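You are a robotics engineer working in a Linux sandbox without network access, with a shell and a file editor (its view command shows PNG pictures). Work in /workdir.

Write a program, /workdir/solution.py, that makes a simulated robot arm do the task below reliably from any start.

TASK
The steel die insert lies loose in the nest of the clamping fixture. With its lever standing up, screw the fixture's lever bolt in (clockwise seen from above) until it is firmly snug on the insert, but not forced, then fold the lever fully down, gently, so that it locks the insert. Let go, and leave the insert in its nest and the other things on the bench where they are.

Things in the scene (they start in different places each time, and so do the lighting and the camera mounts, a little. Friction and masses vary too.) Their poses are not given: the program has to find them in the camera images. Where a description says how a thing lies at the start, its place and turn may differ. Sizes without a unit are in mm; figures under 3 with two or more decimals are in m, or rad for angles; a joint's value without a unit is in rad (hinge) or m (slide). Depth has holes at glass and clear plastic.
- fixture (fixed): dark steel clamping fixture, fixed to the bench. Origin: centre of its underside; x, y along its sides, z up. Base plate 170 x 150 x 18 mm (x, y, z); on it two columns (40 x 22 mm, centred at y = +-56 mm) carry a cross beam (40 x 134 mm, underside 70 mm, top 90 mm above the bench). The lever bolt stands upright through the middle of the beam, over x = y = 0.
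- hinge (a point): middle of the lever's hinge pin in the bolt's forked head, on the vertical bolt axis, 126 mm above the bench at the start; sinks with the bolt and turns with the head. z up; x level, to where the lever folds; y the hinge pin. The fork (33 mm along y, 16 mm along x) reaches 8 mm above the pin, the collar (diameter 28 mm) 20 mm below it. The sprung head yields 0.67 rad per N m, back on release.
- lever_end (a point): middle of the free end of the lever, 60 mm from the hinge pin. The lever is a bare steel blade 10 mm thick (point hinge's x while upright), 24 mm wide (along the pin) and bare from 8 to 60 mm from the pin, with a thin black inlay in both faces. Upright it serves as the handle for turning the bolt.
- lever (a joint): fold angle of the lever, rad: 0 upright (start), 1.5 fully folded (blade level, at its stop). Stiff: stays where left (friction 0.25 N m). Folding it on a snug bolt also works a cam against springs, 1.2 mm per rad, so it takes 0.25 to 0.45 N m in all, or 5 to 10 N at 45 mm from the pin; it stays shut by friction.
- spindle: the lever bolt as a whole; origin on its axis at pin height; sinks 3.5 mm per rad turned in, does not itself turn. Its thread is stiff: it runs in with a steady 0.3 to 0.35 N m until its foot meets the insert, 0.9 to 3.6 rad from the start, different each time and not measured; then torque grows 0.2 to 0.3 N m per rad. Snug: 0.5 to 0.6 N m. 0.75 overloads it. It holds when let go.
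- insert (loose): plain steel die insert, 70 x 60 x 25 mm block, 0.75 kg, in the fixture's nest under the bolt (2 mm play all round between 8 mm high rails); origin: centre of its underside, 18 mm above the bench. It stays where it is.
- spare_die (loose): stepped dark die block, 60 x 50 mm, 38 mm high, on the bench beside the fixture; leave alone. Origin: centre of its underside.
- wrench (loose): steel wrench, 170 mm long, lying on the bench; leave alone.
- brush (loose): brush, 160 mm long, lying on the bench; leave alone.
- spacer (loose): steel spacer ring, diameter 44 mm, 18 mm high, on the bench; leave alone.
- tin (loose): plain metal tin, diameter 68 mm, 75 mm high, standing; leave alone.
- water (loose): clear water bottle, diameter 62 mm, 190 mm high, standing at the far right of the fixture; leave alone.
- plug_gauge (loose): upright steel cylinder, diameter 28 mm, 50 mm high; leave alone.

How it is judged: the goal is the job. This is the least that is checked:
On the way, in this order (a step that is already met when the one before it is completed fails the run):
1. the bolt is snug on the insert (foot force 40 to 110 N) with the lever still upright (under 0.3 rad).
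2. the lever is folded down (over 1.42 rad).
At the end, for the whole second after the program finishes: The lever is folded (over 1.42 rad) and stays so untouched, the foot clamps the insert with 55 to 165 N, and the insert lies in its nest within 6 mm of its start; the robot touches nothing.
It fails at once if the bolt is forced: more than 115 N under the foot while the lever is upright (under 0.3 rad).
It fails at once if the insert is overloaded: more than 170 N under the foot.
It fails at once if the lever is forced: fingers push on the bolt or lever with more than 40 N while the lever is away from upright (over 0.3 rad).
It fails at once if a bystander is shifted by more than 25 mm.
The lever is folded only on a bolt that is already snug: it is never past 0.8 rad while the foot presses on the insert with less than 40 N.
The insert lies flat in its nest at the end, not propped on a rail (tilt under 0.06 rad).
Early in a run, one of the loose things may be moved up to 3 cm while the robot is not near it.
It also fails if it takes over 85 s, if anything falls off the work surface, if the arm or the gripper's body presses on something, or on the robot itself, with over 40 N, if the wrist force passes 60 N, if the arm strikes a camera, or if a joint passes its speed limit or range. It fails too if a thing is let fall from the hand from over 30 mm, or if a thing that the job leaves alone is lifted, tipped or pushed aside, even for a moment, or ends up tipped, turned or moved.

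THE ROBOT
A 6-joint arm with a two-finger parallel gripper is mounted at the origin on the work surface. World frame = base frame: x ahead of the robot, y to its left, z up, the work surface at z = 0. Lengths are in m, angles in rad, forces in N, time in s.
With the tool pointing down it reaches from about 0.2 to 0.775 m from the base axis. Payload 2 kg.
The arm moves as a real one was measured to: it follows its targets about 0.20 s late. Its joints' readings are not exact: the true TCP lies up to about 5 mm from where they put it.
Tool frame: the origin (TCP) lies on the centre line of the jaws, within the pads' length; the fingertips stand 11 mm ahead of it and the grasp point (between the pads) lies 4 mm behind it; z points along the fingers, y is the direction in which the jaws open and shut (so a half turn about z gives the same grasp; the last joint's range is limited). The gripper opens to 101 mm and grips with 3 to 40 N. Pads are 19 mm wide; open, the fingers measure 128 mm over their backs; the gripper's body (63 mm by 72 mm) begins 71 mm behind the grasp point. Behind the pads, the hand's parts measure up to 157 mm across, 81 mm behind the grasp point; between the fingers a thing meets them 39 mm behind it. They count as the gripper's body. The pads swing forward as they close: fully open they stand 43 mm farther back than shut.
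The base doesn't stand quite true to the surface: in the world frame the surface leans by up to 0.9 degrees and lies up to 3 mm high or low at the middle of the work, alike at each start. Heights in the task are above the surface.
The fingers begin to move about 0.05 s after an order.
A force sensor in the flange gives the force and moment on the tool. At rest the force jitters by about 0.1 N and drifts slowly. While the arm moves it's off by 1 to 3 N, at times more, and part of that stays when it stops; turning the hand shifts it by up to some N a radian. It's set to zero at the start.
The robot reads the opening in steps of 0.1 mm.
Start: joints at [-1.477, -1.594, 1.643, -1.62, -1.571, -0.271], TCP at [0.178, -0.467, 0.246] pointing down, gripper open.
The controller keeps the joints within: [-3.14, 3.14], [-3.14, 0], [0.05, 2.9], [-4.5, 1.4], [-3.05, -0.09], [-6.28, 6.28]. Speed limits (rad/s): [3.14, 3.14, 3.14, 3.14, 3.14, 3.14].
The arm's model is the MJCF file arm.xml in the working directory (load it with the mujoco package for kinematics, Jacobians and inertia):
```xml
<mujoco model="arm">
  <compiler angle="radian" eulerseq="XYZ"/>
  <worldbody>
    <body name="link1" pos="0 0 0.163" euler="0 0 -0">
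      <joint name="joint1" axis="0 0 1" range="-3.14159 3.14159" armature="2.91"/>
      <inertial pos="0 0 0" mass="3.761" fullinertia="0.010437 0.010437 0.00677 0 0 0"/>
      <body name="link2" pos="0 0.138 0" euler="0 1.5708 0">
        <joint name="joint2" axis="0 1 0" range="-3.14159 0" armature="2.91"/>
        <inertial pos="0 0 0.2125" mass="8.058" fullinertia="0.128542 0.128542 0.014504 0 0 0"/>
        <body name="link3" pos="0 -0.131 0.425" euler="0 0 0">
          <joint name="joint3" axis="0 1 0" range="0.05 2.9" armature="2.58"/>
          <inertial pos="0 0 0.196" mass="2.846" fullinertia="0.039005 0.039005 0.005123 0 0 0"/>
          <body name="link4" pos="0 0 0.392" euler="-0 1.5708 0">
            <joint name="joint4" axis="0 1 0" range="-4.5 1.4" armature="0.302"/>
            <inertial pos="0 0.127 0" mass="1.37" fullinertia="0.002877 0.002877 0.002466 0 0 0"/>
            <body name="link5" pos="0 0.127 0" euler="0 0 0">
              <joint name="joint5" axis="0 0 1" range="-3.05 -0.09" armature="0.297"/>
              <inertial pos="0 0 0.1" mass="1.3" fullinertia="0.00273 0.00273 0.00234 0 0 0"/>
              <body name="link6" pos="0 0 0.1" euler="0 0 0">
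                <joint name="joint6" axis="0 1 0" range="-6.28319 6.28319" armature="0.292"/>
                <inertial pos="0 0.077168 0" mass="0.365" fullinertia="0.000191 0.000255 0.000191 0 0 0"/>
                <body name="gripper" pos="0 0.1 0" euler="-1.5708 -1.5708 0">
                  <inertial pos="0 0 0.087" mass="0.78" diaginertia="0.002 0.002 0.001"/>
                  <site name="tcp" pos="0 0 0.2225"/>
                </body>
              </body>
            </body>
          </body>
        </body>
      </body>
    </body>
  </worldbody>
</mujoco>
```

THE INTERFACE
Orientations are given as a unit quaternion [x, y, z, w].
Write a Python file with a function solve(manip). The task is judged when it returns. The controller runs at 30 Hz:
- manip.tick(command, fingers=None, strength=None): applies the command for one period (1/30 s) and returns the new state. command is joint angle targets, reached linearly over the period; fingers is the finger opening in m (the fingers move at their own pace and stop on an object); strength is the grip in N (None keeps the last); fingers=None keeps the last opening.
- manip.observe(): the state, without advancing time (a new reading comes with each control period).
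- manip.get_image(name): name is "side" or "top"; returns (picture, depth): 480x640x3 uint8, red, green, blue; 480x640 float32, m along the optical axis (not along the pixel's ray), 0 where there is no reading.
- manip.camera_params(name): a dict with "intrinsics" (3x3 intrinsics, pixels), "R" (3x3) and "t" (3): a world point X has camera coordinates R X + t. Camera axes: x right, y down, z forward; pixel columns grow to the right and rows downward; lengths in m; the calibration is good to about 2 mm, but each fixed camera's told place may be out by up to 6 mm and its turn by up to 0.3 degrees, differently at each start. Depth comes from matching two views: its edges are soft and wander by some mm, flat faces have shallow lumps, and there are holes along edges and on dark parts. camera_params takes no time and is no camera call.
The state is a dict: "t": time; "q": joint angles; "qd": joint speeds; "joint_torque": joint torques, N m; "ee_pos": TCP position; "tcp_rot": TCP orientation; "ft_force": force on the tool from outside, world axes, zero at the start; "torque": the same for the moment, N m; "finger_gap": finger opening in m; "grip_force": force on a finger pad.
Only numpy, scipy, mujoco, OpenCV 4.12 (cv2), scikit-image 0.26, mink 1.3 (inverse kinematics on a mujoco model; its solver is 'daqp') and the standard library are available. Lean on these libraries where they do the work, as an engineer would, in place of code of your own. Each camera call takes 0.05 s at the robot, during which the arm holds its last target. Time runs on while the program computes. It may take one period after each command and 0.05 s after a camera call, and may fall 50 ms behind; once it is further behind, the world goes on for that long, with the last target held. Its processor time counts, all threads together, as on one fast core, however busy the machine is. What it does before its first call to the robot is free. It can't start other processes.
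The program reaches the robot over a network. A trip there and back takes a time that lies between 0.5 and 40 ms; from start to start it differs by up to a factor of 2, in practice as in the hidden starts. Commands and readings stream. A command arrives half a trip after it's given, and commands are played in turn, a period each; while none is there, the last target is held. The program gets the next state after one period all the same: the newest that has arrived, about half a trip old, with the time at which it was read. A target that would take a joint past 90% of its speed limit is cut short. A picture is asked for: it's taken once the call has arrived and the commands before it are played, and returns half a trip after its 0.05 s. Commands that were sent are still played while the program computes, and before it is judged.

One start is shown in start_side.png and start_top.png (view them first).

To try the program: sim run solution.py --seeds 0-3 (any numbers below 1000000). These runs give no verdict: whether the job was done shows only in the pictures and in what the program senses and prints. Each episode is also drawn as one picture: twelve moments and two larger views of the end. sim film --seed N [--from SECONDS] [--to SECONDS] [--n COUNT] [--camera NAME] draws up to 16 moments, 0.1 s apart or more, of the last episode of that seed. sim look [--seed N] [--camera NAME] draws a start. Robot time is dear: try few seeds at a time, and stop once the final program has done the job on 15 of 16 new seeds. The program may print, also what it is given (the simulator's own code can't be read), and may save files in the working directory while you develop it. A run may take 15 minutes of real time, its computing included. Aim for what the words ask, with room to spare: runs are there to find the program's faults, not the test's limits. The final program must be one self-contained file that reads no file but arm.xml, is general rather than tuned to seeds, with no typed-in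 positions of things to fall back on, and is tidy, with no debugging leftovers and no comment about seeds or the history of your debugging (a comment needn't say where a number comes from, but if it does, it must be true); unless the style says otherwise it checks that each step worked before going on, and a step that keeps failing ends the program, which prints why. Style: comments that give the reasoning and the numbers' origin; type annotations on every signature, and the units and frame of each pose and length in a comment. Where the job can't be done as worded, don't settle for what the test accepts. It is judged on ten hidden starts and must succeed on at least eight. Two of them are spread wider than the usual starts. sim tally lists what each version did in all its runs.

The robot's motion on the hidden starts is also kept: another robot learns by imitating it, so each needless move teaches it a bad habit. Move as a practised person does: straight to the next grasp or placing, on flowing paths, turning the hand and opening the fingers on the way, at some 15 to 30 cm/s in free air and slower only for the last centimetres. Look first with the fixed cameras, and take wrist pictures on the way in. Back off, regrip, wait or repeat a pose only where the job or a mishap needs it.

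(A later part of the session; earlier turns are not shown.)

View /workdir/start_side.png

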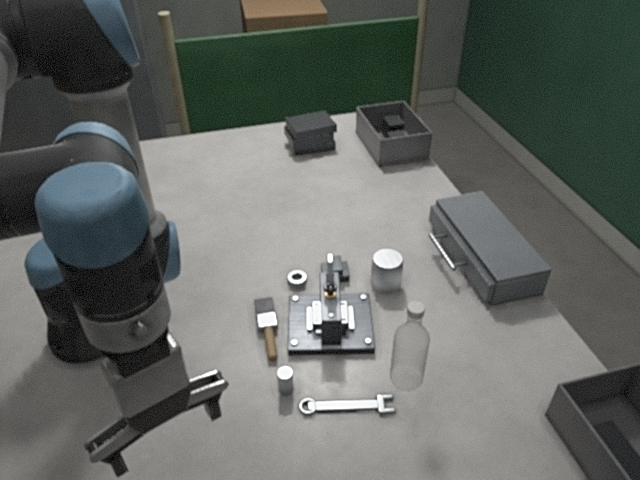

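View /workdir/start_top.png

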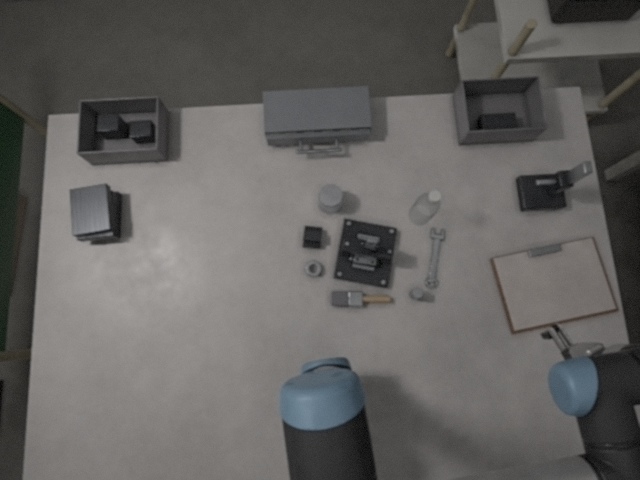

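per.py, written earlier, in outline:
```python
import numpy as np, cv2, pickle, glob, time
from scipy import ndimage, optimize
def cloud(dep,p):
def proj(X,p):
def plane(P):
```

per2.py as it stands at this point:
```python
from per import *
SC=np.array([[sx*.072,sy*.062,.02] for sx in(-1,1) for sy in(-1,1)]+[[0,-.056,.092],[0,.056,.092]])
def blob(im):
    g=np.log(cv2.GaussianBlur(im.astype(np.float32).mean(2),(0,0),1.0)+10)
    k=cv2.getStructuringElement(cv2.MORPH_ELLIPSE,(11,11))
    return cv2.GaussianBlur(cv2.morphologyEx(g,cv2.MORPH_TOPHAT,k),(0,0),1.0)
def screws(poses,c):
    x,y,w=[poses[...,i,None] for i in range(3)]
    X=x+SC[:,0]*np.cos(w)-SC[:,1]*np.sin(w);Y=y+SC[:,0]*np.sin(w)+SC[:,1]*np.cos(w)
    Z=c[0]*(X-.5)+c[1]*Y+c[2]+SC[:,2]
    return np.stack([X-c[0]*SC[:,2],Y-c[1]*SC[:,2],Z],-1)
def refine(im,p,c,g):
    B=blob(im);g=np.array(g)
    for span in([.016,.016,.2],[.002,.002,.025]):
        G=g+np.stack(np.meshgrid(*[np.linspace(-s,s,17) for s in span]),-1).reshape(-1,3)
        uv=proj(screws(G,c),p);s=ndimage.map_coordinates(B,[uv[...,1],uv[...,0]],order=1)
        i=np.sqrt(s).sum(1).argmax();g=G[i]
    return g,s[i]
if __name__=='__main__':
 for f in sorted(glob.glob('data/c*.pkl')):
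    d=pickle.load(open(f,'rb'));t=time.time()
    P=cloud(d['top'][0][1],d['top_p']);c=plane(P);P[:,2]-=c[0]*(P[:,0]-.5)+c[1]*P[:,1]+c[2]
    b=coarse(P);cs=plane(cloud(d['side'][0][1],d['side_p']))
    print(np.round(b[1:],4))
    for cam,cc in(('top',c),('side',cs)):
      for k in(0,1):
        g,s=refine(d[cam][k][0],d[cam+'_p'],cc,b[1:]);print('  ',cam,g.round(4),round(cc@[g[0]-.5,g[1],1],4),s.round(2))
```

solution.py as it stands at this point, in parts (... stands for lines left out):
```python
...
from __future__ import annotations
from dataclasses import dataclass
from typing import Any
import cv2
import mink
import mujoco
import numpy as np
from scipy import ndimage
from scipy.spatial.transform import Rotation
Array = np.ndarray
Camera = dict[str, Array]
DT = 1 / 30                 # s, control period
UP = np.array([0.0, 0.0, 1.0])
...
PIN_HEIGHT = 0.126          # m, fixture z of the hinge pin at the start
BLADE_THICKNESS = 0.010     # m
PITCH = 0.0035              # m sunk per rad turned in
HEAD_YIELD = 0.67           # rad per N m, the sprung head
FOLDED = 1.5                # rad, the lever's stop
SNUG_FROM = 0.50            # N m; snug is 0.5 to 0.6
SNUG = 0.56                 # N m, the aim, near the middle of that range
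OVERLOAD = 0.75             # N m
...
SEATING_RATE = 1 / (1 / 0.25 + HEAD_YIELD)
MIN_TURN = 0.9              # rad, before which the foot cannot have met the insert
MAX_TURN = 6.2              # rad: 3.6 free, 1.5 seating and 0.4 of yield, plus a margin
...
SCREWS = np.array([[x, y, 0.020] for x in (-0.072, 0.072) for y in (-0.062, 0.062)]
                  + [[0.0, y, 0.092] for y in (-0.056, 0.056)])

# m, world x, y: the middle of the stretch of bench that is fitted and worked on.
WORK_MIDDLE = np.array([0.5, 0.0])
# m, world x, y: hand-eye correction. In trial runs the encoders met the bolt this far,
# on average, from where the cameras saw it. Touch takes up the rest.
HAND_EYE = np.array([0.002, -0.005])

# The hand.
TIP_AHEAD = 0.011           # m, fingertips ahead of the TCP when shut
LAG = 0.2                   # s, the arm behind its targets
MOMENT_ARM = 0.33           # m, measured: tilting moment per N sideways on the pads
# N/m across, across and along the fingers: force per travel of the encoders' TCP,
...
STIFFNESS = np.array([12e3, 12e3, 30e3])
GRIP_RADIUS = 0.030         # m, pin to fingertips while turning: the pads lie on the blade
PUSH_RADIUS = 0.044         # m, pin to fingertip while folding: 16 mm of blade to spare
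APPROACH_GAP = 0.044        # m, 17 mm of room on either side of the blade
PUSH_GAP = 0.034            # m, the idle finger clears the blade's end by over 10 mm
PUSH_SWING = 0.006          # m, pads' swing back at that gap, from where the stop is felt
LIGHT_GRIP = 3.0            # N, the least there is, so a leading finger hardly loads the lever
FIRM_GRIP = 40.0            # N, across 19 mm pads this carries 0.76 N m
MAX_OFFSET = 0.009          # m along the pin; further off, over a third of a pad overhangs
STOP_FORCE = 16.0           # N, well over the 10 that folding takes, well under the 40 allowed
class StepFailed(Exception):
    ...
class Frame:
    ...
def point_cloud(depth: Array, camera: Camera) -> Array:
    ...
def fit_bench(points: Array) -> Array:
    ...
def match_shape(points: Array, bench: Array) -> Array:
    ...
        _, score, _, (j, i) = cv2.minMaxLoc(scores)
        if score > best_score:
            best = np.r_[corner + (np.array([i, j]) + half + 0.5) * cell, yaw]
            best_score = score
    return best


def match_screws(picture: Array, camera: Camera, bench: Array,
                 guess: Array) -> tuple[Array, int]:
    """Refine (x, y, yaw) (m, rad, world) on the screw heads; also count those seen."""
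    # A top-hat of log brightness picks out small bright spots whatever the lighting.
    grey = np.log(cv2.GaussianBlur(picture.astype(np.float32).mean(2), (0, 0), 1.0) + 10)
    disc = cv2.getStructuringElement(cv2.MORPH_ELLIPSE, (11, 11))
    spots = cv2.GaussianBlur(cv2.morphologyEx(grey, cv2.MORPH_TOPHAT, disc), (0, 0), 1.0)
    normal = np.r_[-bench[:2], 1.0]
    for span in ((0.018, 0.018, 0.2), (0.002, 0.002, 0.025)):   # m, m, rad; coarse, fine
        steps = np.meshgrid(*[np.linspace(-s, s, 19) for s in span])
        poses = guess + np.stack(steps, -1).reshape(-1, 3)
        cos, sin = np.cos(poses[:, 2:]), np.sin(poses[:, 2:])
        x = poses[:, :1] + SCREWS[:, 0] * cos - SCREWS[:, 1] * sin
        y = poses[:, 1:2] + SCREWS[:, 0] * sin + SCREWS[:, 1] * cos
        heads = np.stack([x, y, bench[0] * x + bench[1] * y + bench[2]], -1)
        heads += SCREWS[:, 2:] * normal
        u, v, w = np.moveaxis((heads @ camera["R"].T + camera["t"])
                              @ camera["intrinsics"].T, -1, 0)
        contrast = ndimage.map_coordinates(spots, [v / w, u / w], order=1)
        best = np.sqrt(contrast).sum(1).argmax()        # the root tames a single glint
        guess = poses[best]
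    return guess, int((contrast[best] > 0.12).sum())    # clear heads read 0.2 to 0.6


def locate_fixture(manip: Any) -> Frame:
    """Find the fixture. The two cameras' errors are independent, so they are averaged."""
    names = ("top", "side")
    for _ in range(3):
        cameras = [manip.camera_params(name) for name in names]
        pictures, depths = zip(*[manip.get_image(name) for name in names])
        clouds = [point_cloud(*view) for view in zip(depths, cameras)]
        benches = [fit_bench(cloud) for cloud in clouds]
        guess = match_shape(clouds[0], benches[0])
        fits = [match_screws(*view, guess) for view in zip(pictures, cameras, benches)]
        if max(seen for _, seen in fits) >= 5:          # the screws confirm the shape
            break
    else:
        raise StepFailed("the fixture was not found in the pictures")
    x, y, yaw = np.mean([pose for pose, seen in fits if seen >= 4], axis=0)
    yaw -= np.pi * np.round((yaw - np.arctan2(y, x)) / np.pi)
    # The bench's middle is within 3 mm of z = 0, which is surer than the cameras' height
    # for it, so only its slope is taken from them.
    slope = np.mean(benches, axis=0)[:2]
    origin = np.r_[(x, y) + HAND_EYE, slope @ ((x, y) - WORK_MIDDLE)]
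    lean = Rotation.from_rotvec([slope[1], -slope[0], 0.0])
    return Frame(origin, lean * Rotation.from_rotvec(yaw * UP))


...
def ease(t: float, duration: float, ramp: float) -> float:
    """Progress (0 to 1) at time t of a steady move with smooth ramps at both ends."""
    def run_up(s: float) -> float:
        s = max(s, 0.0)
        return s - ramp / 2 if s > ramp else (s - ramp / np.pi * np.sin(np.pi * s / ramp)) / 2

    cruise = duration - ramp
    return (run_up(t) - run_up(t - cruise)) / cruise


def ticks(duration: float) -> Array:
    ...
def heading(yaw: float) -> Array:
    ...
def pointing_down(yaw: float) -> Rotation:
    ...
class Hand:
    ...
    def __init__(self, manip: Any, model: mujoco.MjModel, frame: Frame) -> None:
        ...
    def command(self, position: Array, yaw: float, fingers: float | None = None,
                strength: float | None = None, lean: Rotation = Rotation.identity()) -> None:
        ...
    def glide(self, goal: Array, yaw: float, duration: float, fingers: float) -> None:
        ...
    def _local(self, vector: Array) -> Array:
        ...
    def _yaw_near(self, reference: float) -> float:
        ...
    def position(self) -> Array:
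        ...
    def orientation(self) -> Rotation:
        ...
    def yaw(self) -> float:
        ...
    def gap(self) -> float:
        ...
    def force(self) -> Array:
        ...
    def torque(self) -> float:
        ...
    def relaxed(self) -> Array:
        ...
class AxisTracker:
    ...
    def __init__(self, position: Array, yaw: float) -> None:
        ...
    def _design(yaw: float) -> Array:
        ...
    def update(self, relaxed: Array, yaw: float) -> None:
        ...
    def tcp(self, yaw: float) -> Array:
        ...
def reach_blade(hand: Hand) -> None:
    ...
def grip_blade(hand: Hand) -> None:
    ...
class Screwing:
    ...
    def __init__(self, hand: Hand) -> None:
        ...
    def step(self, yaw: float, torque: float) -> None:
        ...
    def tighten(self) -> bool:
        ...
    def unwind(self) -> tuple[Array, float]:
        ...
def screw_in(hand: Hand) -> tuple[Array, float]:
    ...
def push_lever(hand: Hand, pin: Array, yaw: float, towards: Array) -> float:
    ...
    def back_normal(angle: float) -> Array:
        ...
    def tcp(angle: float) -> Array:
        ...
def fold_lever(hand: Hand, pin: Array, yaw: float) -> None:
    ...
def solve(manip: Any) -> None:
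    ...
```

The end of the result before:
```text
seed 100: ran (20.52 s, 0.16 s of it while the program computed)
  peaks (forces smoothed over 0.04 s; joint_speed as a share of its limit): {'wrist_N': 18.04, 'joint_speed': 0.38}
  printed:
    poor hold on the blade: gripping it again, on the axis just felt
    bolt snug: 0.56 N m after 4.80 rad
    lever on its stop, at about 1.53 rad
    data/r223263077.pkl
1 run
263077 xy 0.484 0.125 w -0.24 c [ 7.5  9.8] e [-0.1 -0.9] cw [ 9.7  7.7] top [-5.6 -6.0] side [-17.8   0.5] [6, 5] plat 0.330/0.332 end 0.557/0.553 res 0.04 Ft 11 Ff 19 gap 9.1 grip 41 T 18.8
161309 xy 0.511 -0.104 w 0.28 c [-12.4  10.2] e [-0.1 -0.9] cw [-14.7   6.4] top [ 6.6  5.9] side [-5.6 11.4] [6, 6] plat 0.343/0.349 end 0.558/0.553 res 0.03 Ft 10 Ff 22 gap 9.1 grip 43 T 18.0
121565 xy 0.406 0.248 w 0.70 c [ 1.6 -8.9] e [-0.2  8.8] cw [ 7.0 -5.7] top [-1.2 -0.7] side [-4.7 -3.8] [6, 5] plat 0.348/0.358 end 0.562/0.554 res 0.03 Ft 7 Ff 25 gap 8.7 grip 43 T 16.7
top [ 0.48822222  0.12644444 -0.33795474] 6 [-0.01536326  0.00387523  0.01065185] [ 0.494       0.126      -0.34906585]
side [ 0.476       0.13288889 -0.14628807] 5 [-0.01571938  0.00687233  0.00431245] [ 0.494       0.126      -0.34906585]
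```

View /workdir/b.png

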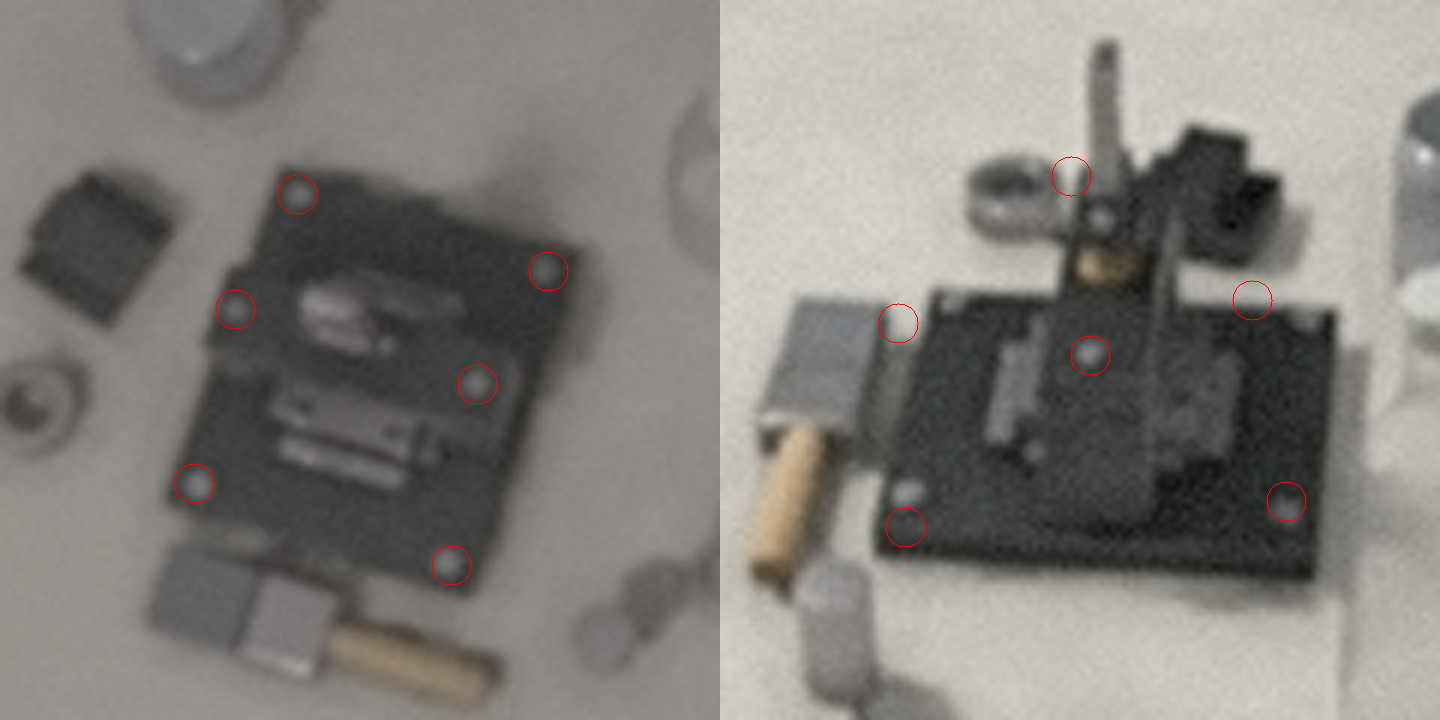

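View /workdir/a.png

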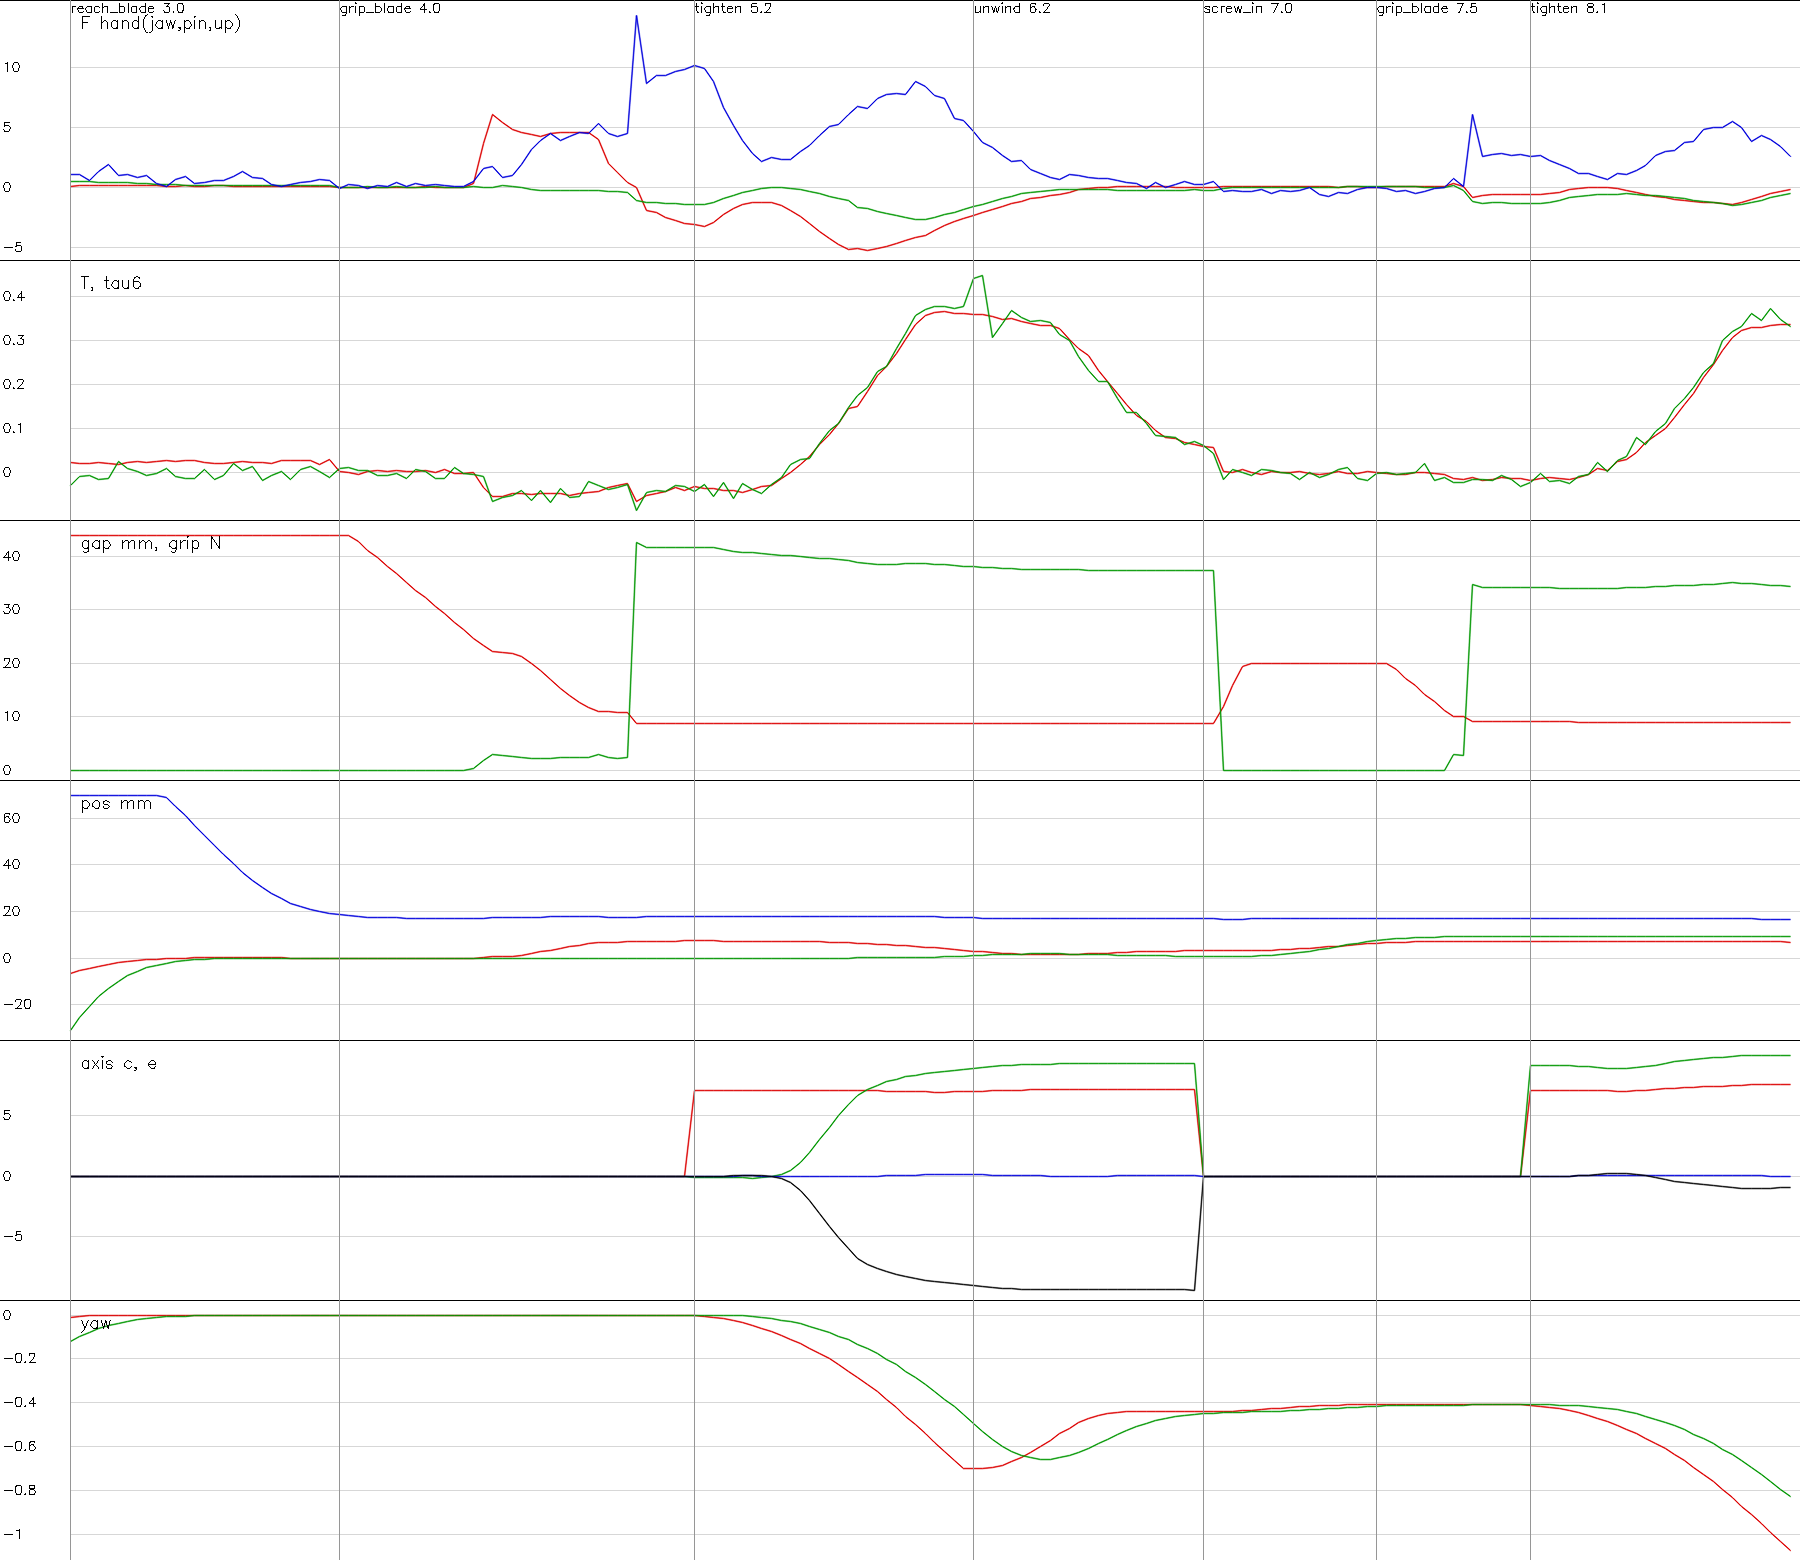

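```bash
cd /workdir; python - <<'E'
s=open('solution.py').read()
def rep(a,b):
    global s
    assert s.count(a)==1,a
    s=s.replace(a,b)
rep('''def match_screws(picture: Array, camera: Camera, bench: Array,
                 guess: Array) -> tuple[Array, int]:
    """Refine (x, y, yaw) (m, rad, world) on the screw heads; also count those seen."""
''','''def match_screws(picture: Array, camera: Camera, bench: Array, guess: Array,
                 reach: float, turn: float) -> tuple[Array, int]:
    """Refine (x, y, yaw) (m, rad, world) on the screw heads; also count those seen.

    The search goes reach (m) and turn (rad) either way from the guess.
    """
''')
rep("((0.018, 0.018, 0.2), (0.002, 0.002, 0.025)):   # m, m, rad; coarse, fine","((reach, reach, turn), (0.002, 0.002, turn / 8)):   # coarse, then fine")
i=s.index('    names = ("top", "side")');j=s.index('    yaw -= np.pi')
s=s[:i]+'''    def look(name: str) -> tuple[Array, Camera, Array, Array]:
        """A camera's picture, its parameters, the bench plane and points (m, world)."""
        camera = manip.camera_params(name)
        picture, depth = manip.get_image(name)
        points = point_cloud(depth, camera)
        return picture, camera, fit_bench(points), points

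    for _ in range(3):
        picture, camera, top_bench, points = look("top")
        pose, seen = match_screws(picture, camera, top_bench, match_shape(points, top_bench),
                                  reach=0.014, turn=0.16)
        if seen >= 4:                                   # the screws confirm the shape
            break
    else:
        raise StepFailed("the fixture was not found in the pictures")
    # From the side, bright gaps between dark things can pass for screws. The cameras may
    # differ by well over 10 mm but hardly in yaw, so this search keeps the top view's yaw.
    picture, camera, side_bench, _ = look("side")
    side_pose, seen = match_screws(picture, camera, side_bench, pose, reach=0.018, turn=0.02)
    x, y, yaw = (pose + side_pose) / 2 if seen >= 4 else pose
'''+s[j:]
rep("slope = np.mean(benches, axis=0)[:2]","slope = (top_bench[:2] + side_bench[:2]) / 2")
open('solution.py','w').write(s)
E
cat > off.py <<'E'
import glob,pickle,numpy as np,cv2,solution as S
from per import proj
from per2 import screws
np.set_printoptions(precision=1,suppress=True,floatmode='fixed',sign=' ')
ms=S.match_screws;o=[];E=[]
for f in sorted(glob.glob('data/r*'))+sorted(glob.glob('data/c*'))[:2]:
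    d=pickle.load(open(f,'rb'));fits=[]
    img=d['img'] if 'img' in d else {n:(d[n][0],d[n+'_p']) for n in('top','side')}
    def m(*a,**k): r=ms(*a,**k);fits.append((r,a[2]));return r
    S.match_screws=m
    class M:
        get_image=lambda s,n:img[n][0]
        camera_params=lambda s,n:img[n][1]
    fr=S.locate_fixture(M());c=fr.origin
    if 'log' in d: oo,R=d['frame'];c=oo+R@np.r_[[l['ax'] for l in d['log'] if l['tag']=='tighten'][-1][:2],0];E.append((c-fr.origin)[:2]*1e3)
    print(f[-10:-4],'err',(c-fr.origin)[:2]*1e3,[(str((r[0][:2]-c[:2])*1e3),r[1]) for r,_ in fits],'dyaw %.3f'%(fits[1][0][0][2]-fits[0][0][0][2]))
    (g,_),b=fits[1];(im,dep),p=img['side'];uv=proj(screws(g,[b[0],b[1],b[2]+.5*b[0]]),p);u,v=uv.mean(0).astype(int)
    c=cv2.resize(im[v-60:v+60,u-60:u+60,::-1],None,fx=4,fy=4,interpolation=cv2.INTER_CUBIC)
    for x in uv: cv2.circle(c,tuple(((x-[u-60,v-60]+.5)*4).astype(int)),14,(0,0,255))
    o.append(c)
print(np.mean(E,0),np.std(E,0));o=o[-12:]
cv2.imwrite('b.png',np.vstack([np.hstack(o[i:i+4]) for i in range(0,12,4)]))
E
python off.py
```

View /workdir/b.png

```text
882433 err [ 2.4 -2.5] [('[-6.7 12.5]', 6), ('[-2.2  2.5]', 5)] dyaw -0.009
950440 err [-3.2  0.5] [('[ 0.0  0.6]', 6), ('[ 2.5  8.4]', 6)] dyaw 0.000
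951394 err [-4.7 -1.7] [('[ 4.2  5.0]', 6), ('[ 1.1  8.4]', 6)] dyaw -0.000
952543 err [ 3.2  0.7] [('[-5.3  2.1]', 6), ('[-5.0  6.5]', 5)] dyaw 0.014
953182 err [ 1.9  1.3] [('[-3.2  2.8]', 6), ('[-4.6  4.6]', 5)] dyaw 0.001
979539 err [-0.8  2.0] [('[-2.6  2.4]', 6), ('[ 0.3  3.7]', 6)] dyaw 0.001
982137 err [ 1.6  0.2] [('[-2.7  2.2]', 6), ('[-4.4  7.5]', 5)] dyaw -0.005
121565 err [ 1.0  7.3] [('[-1.2 -0.7]', 6), ('[-4.7 -3.8]', 5)] dyaw 0.018
161309 err [-2.5 -3.6] [('[ 6.6  5.9]', 6), ('[-5.6 11.4]', 6)] dyaw 0.009
263077 err [ 2.2  5.2] [('[-5.6 -6.0]', 6), ('[-2.9  5.6]', 4)] dyaw -0.023
355979 err [ 0.0  0.0] [('[-4.2 10.2]', 6), ('[ 0.2 -0.2]', 5)] dyaw -0.007
779842 err [ 0.0  0.0] [('[ 0.0  2.7]', 6), ('[-4.0  7.3]', 5)] dyaw -0.007
[ 0.1  0.9] [ 2.6  3.2]
```

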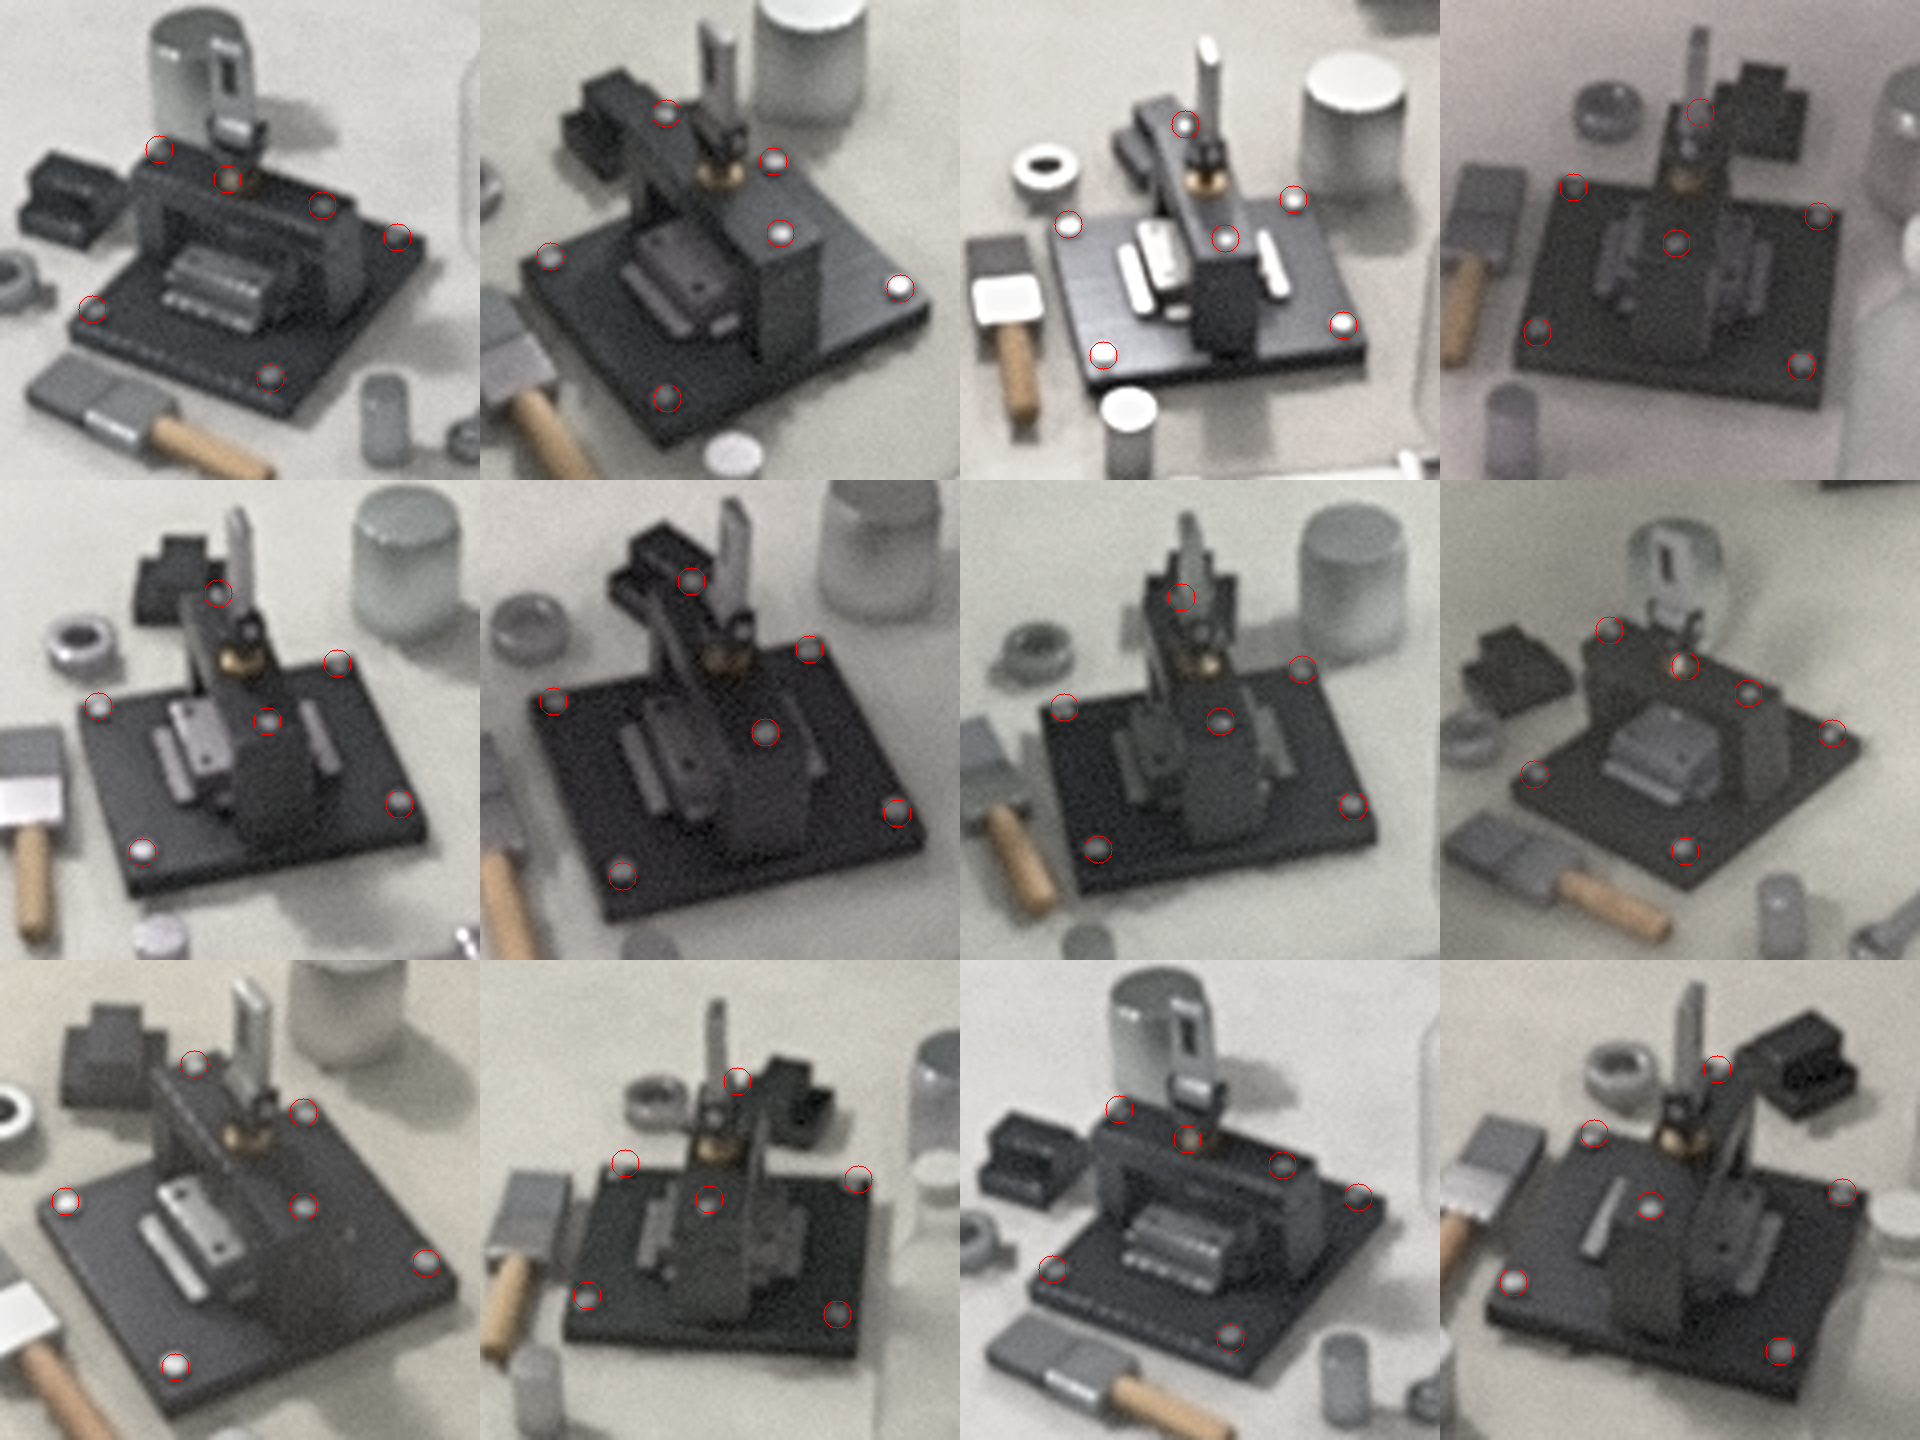

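```bash
cd /workdir; sed -i 's/HAND_EYE = np.array(\[0.002, -0.005\])/HAND_EYE = np.array([0.002, -0.004])/; s/        # Closing centred the jaws to 0.5 mm; along the pin the cameras. some 4 mm remain./        # Closing centred the jaws to 0.5 mm; along the pin some 4 mm of error remain./; s/    def run_up(s: float) -> float:/&\n        """Travel (in s of cruising) a time s after speeding up began."""/' solution.py; sim run solution.py --seeds 200-207 | grep -v printed
```

```text
seed 200: ran (16.72 s, 0.07 s of it while the program computed)
  peaks (forces smoothed over 0.04 s; joint_speed as a share of its limit): {'wrist_N': 19.05, 'joint_speed': 0.38}
    bolt snug: 0.56 N m after 3.74 rad
    lever on its stop, at about 1.52 rad
seed 201: ran (15.51 s, 0.06 s of it while the program computed)
  peaks (forces smoothed over 0.04 s; joint_speed as a share of its limit): {'wrist_N': 17.69, 'joint_speed': 0.38}
    bolt snug: 0.56 N m after 2.85 rad
    lever on its stop, at about 1.51 rad
seed 202: ran (15.67 s, 0.09 s of it while the program computed)
  peaks (forces smoothed over 0.04 s; joint_speed as a share of its limit): {'wrist_N': 18.47, 'joint_speed': 0.38}
    bolt snug: 0.56 N m after 3.06 rad
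    lever on its stop, at about 1.51 rad
seed 203: ran (17.01 s, 0.1 s of it while the program computed)
  peaks (forces smoothed over 0.04 s; joint_speed as a share of its limit): {'wrist_N': 19.45, 'joint_speed': 0.38}
    bolt snug: 0.55 N m after 3.80 rad
    lever on its stop, at about 1.53 rad
seed 204: ran (15.77 s, 0.06 s of it while the program computed)
  peaks (forces smoothed over 0.04 s; joint_speed as a share of its limit): {'wrist_N': 18.5, 'joint_speed': 0.38}
    bolt snug: 0.57 N m after 3.26 rad
    lever on its stop, at about 1.51 rad
seed 205: ran (16.53 s, 0.07 s of it while the program computed)
  peaks (forces smoothed over 0.04 s; joint_speed as a share of its limit): {'wrist_N': 20.25, 'joint_speed': 0.38}
    bolt snug: 0.57 N m after 3.18 rad
    lever on its stop, at about 1.53 rad
seed 206: ran (16.44 s, 0.07 s of it while the program computed)
  peaks (forces smoothed over 0.04 s; joint_speed as a share of its limit): {'wrist_N': 19.48, 'joint_speed': 0.38}
    bolt snug: 0.56 N m after 4.15 rad
    lever on its stop, at about 1.52 rad
seed 207: ran (15.85 s, 0.05 s of it while the program computed)
  peaks (forces smoothed over 0.04 s; joint_speed as a share of its limit): {'wrist_N': 19.83, 'joint_speed': 0.38}
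    bolt snug: 0.56 N m after 3.05 rad
    lever on its stop, at about 1.52 rad
seed 200 drawn, picture: /workdir/pics/film_35_200.png
seed 201 drawn, picture: /workdir/pics/film_35_201.png
seed 202 drawn, picture: /workdir/pics/film_35_202.png
seed 203 drawn, picture: /workdir/pics/film_35_203.png
seed 204 drawn, picture: /workdir/pics/film_35_204.png
seed 205 drawn, picture: /workdir/pics/film_35_205.png
seed 206 drawn, picture: /workdir/pics/film_35_206.png
seed 207 drawn, picture: /workdir/pics/film_35_207.png
8 run
```

```bash
cd /workdir; sim run solution.py --seeds 208-215 | grep -v -e printed -e drawn; sim tally | tail -4
python - <<'E'
import cv2,glob,numpy as np
o=[]
for s in range(200,216):
    im=cv2.imread(glob.glob(f'pics/film_*_{s}.png')[0])[675:,600:][110:380,170:460]
    c=cv2.resize(im,(480,447),interpolation=cv2.INTER_CUBIC);cv2.putText(c,str(s),(5,22),0,.7,(0,0,255),2);o.append(c)
cv2.imwrite('b.png',np.vstack([np.hstack(o[i:i+4]) for i in range(0,16,4)]))
E
```

View /workdir/b.png

```text
seed 208: ran (16.88 s, 0.07 s of it while the program computed)
  peaks (forces smoothed over 0.04 s; joint_speed as a share of its limit): {'wrist_N': 19.65, 'joint_speed': 0.38}
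    bolt snug: 0.55 N m after 4.49 rad
    lever on its stop, at about 1.51 rad
seed 209: ran (15.47 s, 0.07 s of it while the program computed)
  peaks (forces smoothed over 0.04 s; joint_speed as a share of its limit): {'wrist_N': 18.69, 'joint_speed': 0.38}
    bolt snug: 0.57 N m after 3.03 rad
    lever on its stop, at about 1.51 rad
seed 210: ran (14.79 s, 0.08 s of it while the program computed)
  peaks (forces smoothed over 0.04 s; joint_speed as a share of its limit): {'wrist_N': 18.91, 'joint_speed': 0.38}
    bolt snug: 0.57 N m after 2.68 rad
    lever on its stop, at about 1.51 rad
seed 211: ran (16.02 s, 0.05 s of it while the program computed)
  peaks (forces smoothed over 0.04 s; joint_speed as a share of its limit): {'wrist_N': 19.88, 'joint_speed': 0.39}
    bolt snug: 0.56 N m after 3.79 rad
    lever on its stop, at about 1.52 rad
seed 212: ran (15.92 s, 0.05 s of it while the program computed)
  peaks (forces smoothed over 0.04 s; joint_speed as a share of its limit): {'wrist_N': 19.39, 'joint_speed': 0.4}
    bolt snug: 0.56 N m after 3.81 rad
    lever on its stop, at about 1.50 rad
seed 213: ran (16.19 s, 0.05 s of it while the program computed)
  peaks (forces smoothed over 0.04 s; joint_speed as a share of its limit): {'wrist_N': 19.65, 'joint_speed': 0.38}
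    bolt snug: 0.55 N m after 3.91 rad
    lever on its stop, at about 1.52 rad
seed 214: ran (15.95 s, 0.07 s of it while the program computed)
  peaks (forces smoothed over 0.04 s; joint_speed as a share of its limit): {'wrist_N': 18.62, 'joint_speed': 0.41}
    bolt snug: 0.56 N m after 3.56 rad
    lever on its stop, at about 1.51 rad
seed 215: ran (16.76 s, 0.1 s of it while the program computed)
  peaks (forces smoothed over 0.04 s; joint_speed as a share of its limit): {'wrist_N': 18.49, 'joint_speed': 0.38}
    bolt snug: 0.56 N m after 4.38 rad
    lever on its stop, at about 1.51 rad
8 run
version 7, dev.py: 1 runs, on seeds 9; peak wrist force 22 N, highest fall 0 mm, largest shift of a thing to be left alone 0 mm
version 8, solution.py: 8 runs, on seeds 100-107; peak wrist force 20 N, highest fall 0 mm, largest shift of a thing to be left alone 0 mm
version 9, dev.py: 1 runs, on seeds 100; peak wrist force 18 N, highest fall 0 mm, largest shift of a thing to be left alone 0 mm
version 10, solution.py as it stands: 16 runs, on seeds 200-215; peak wrist force 20 N, highest fall 0 mm, largest shift of a thing to be left alone 0 mm
```

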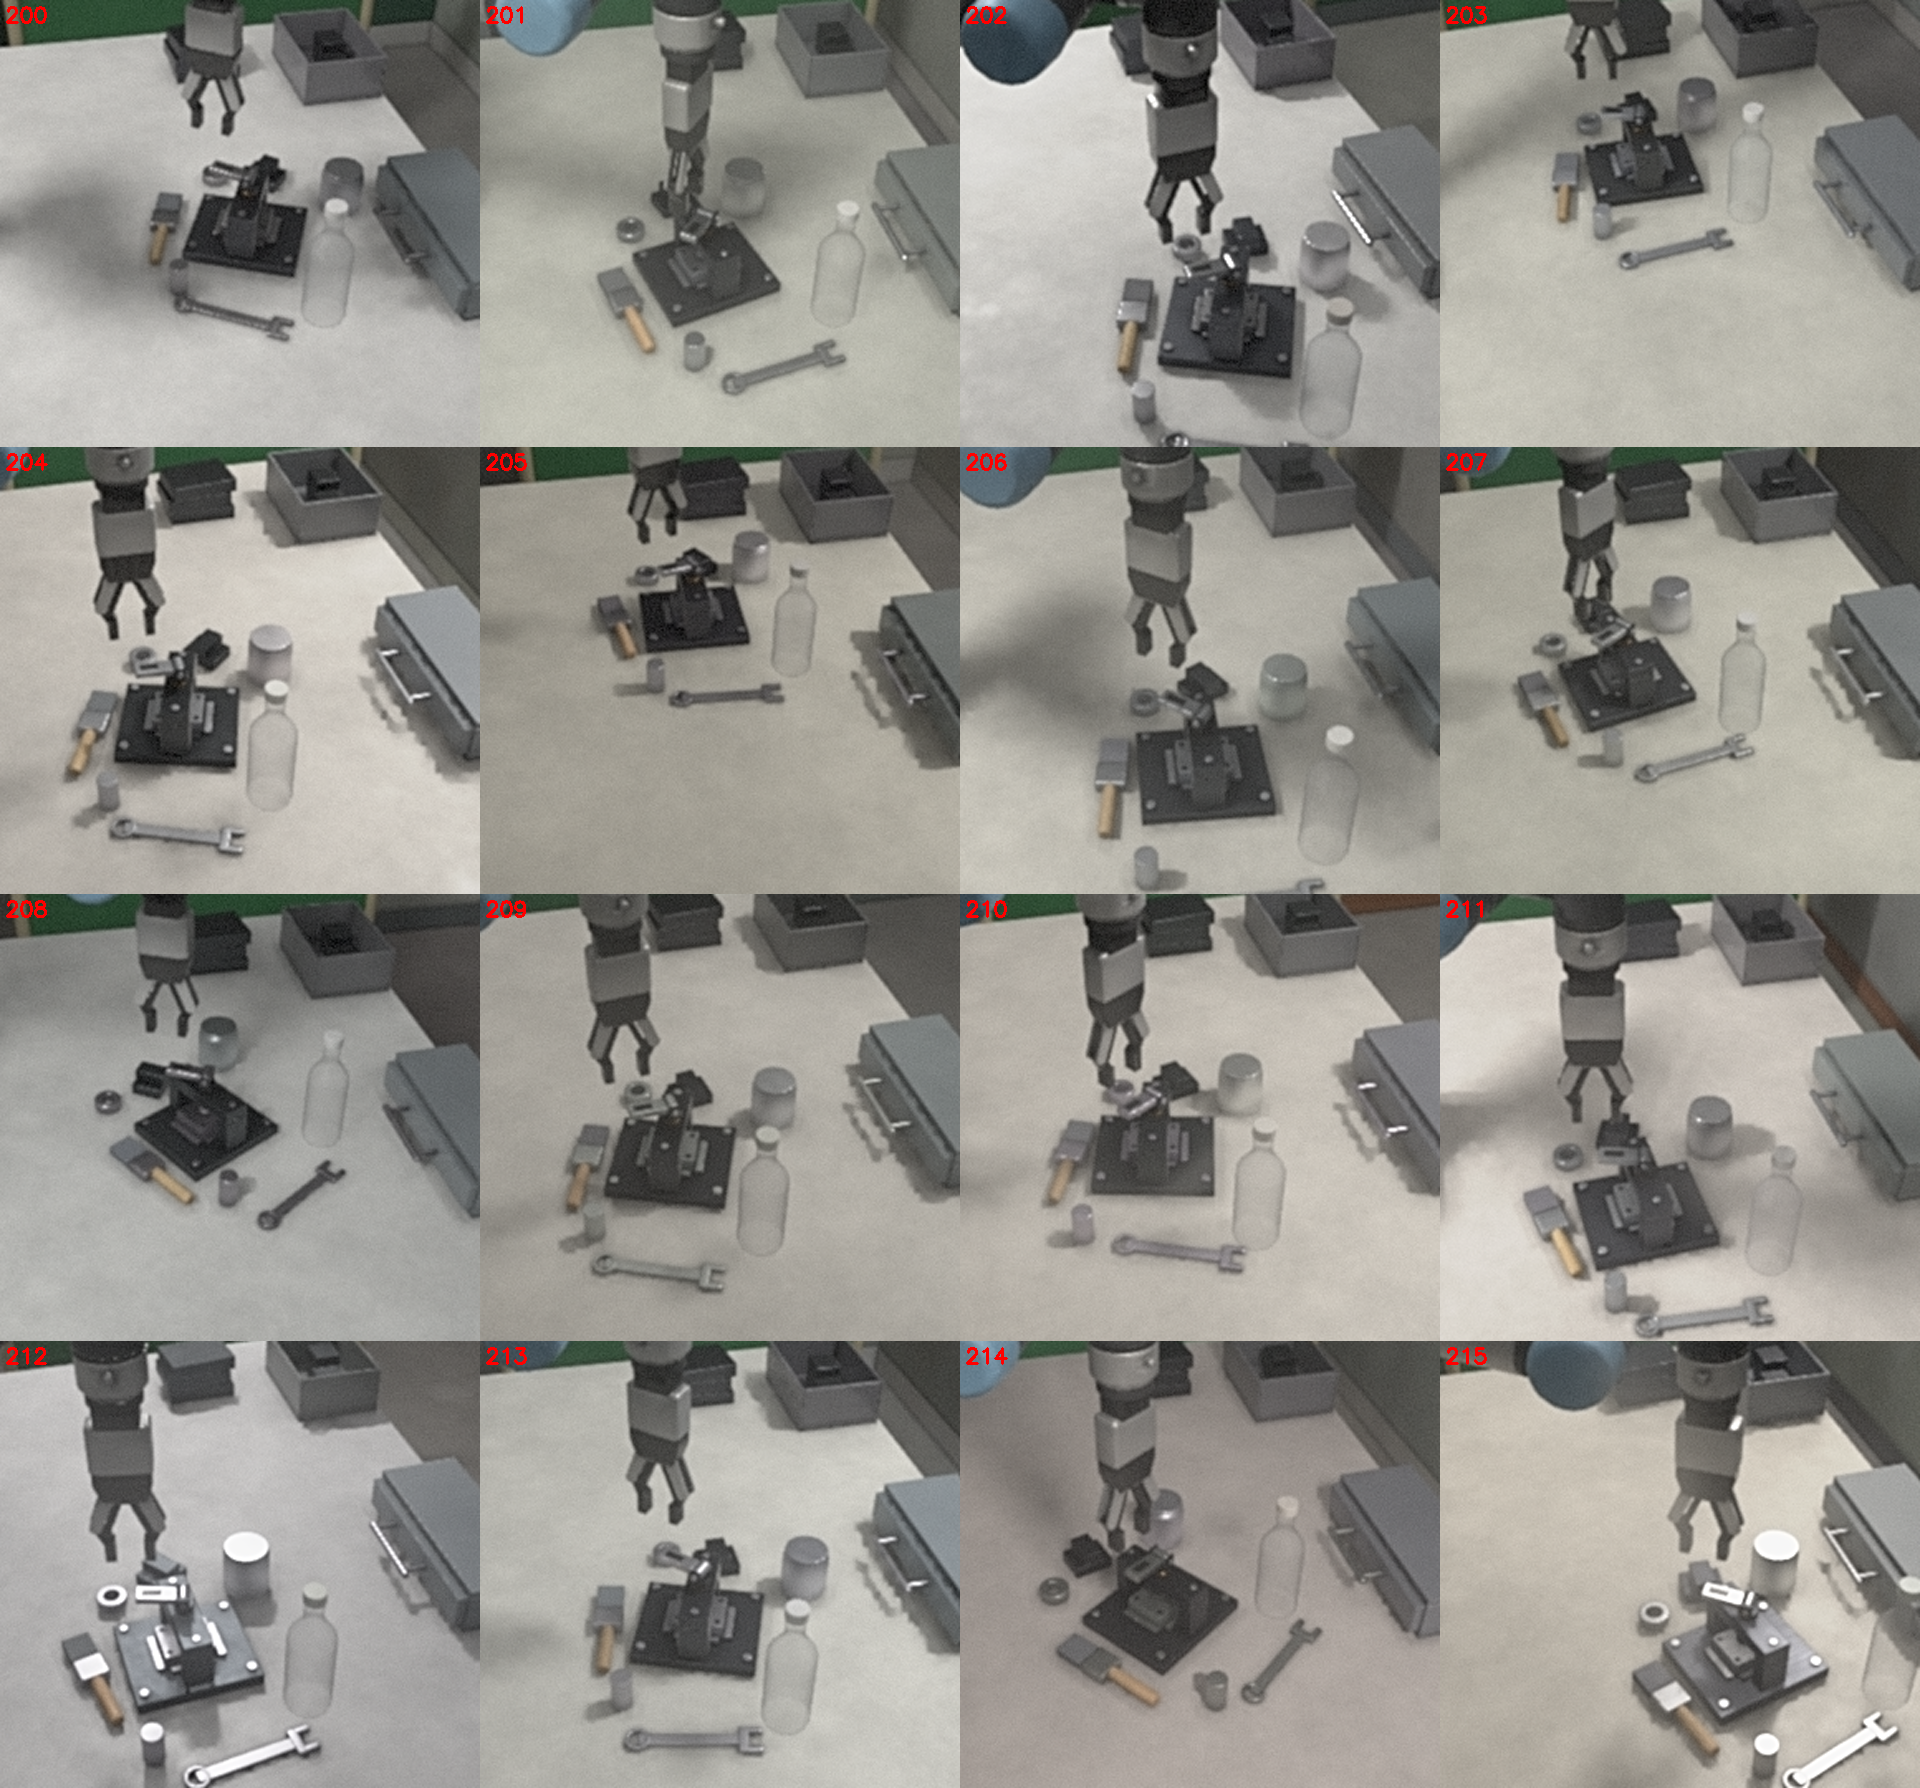

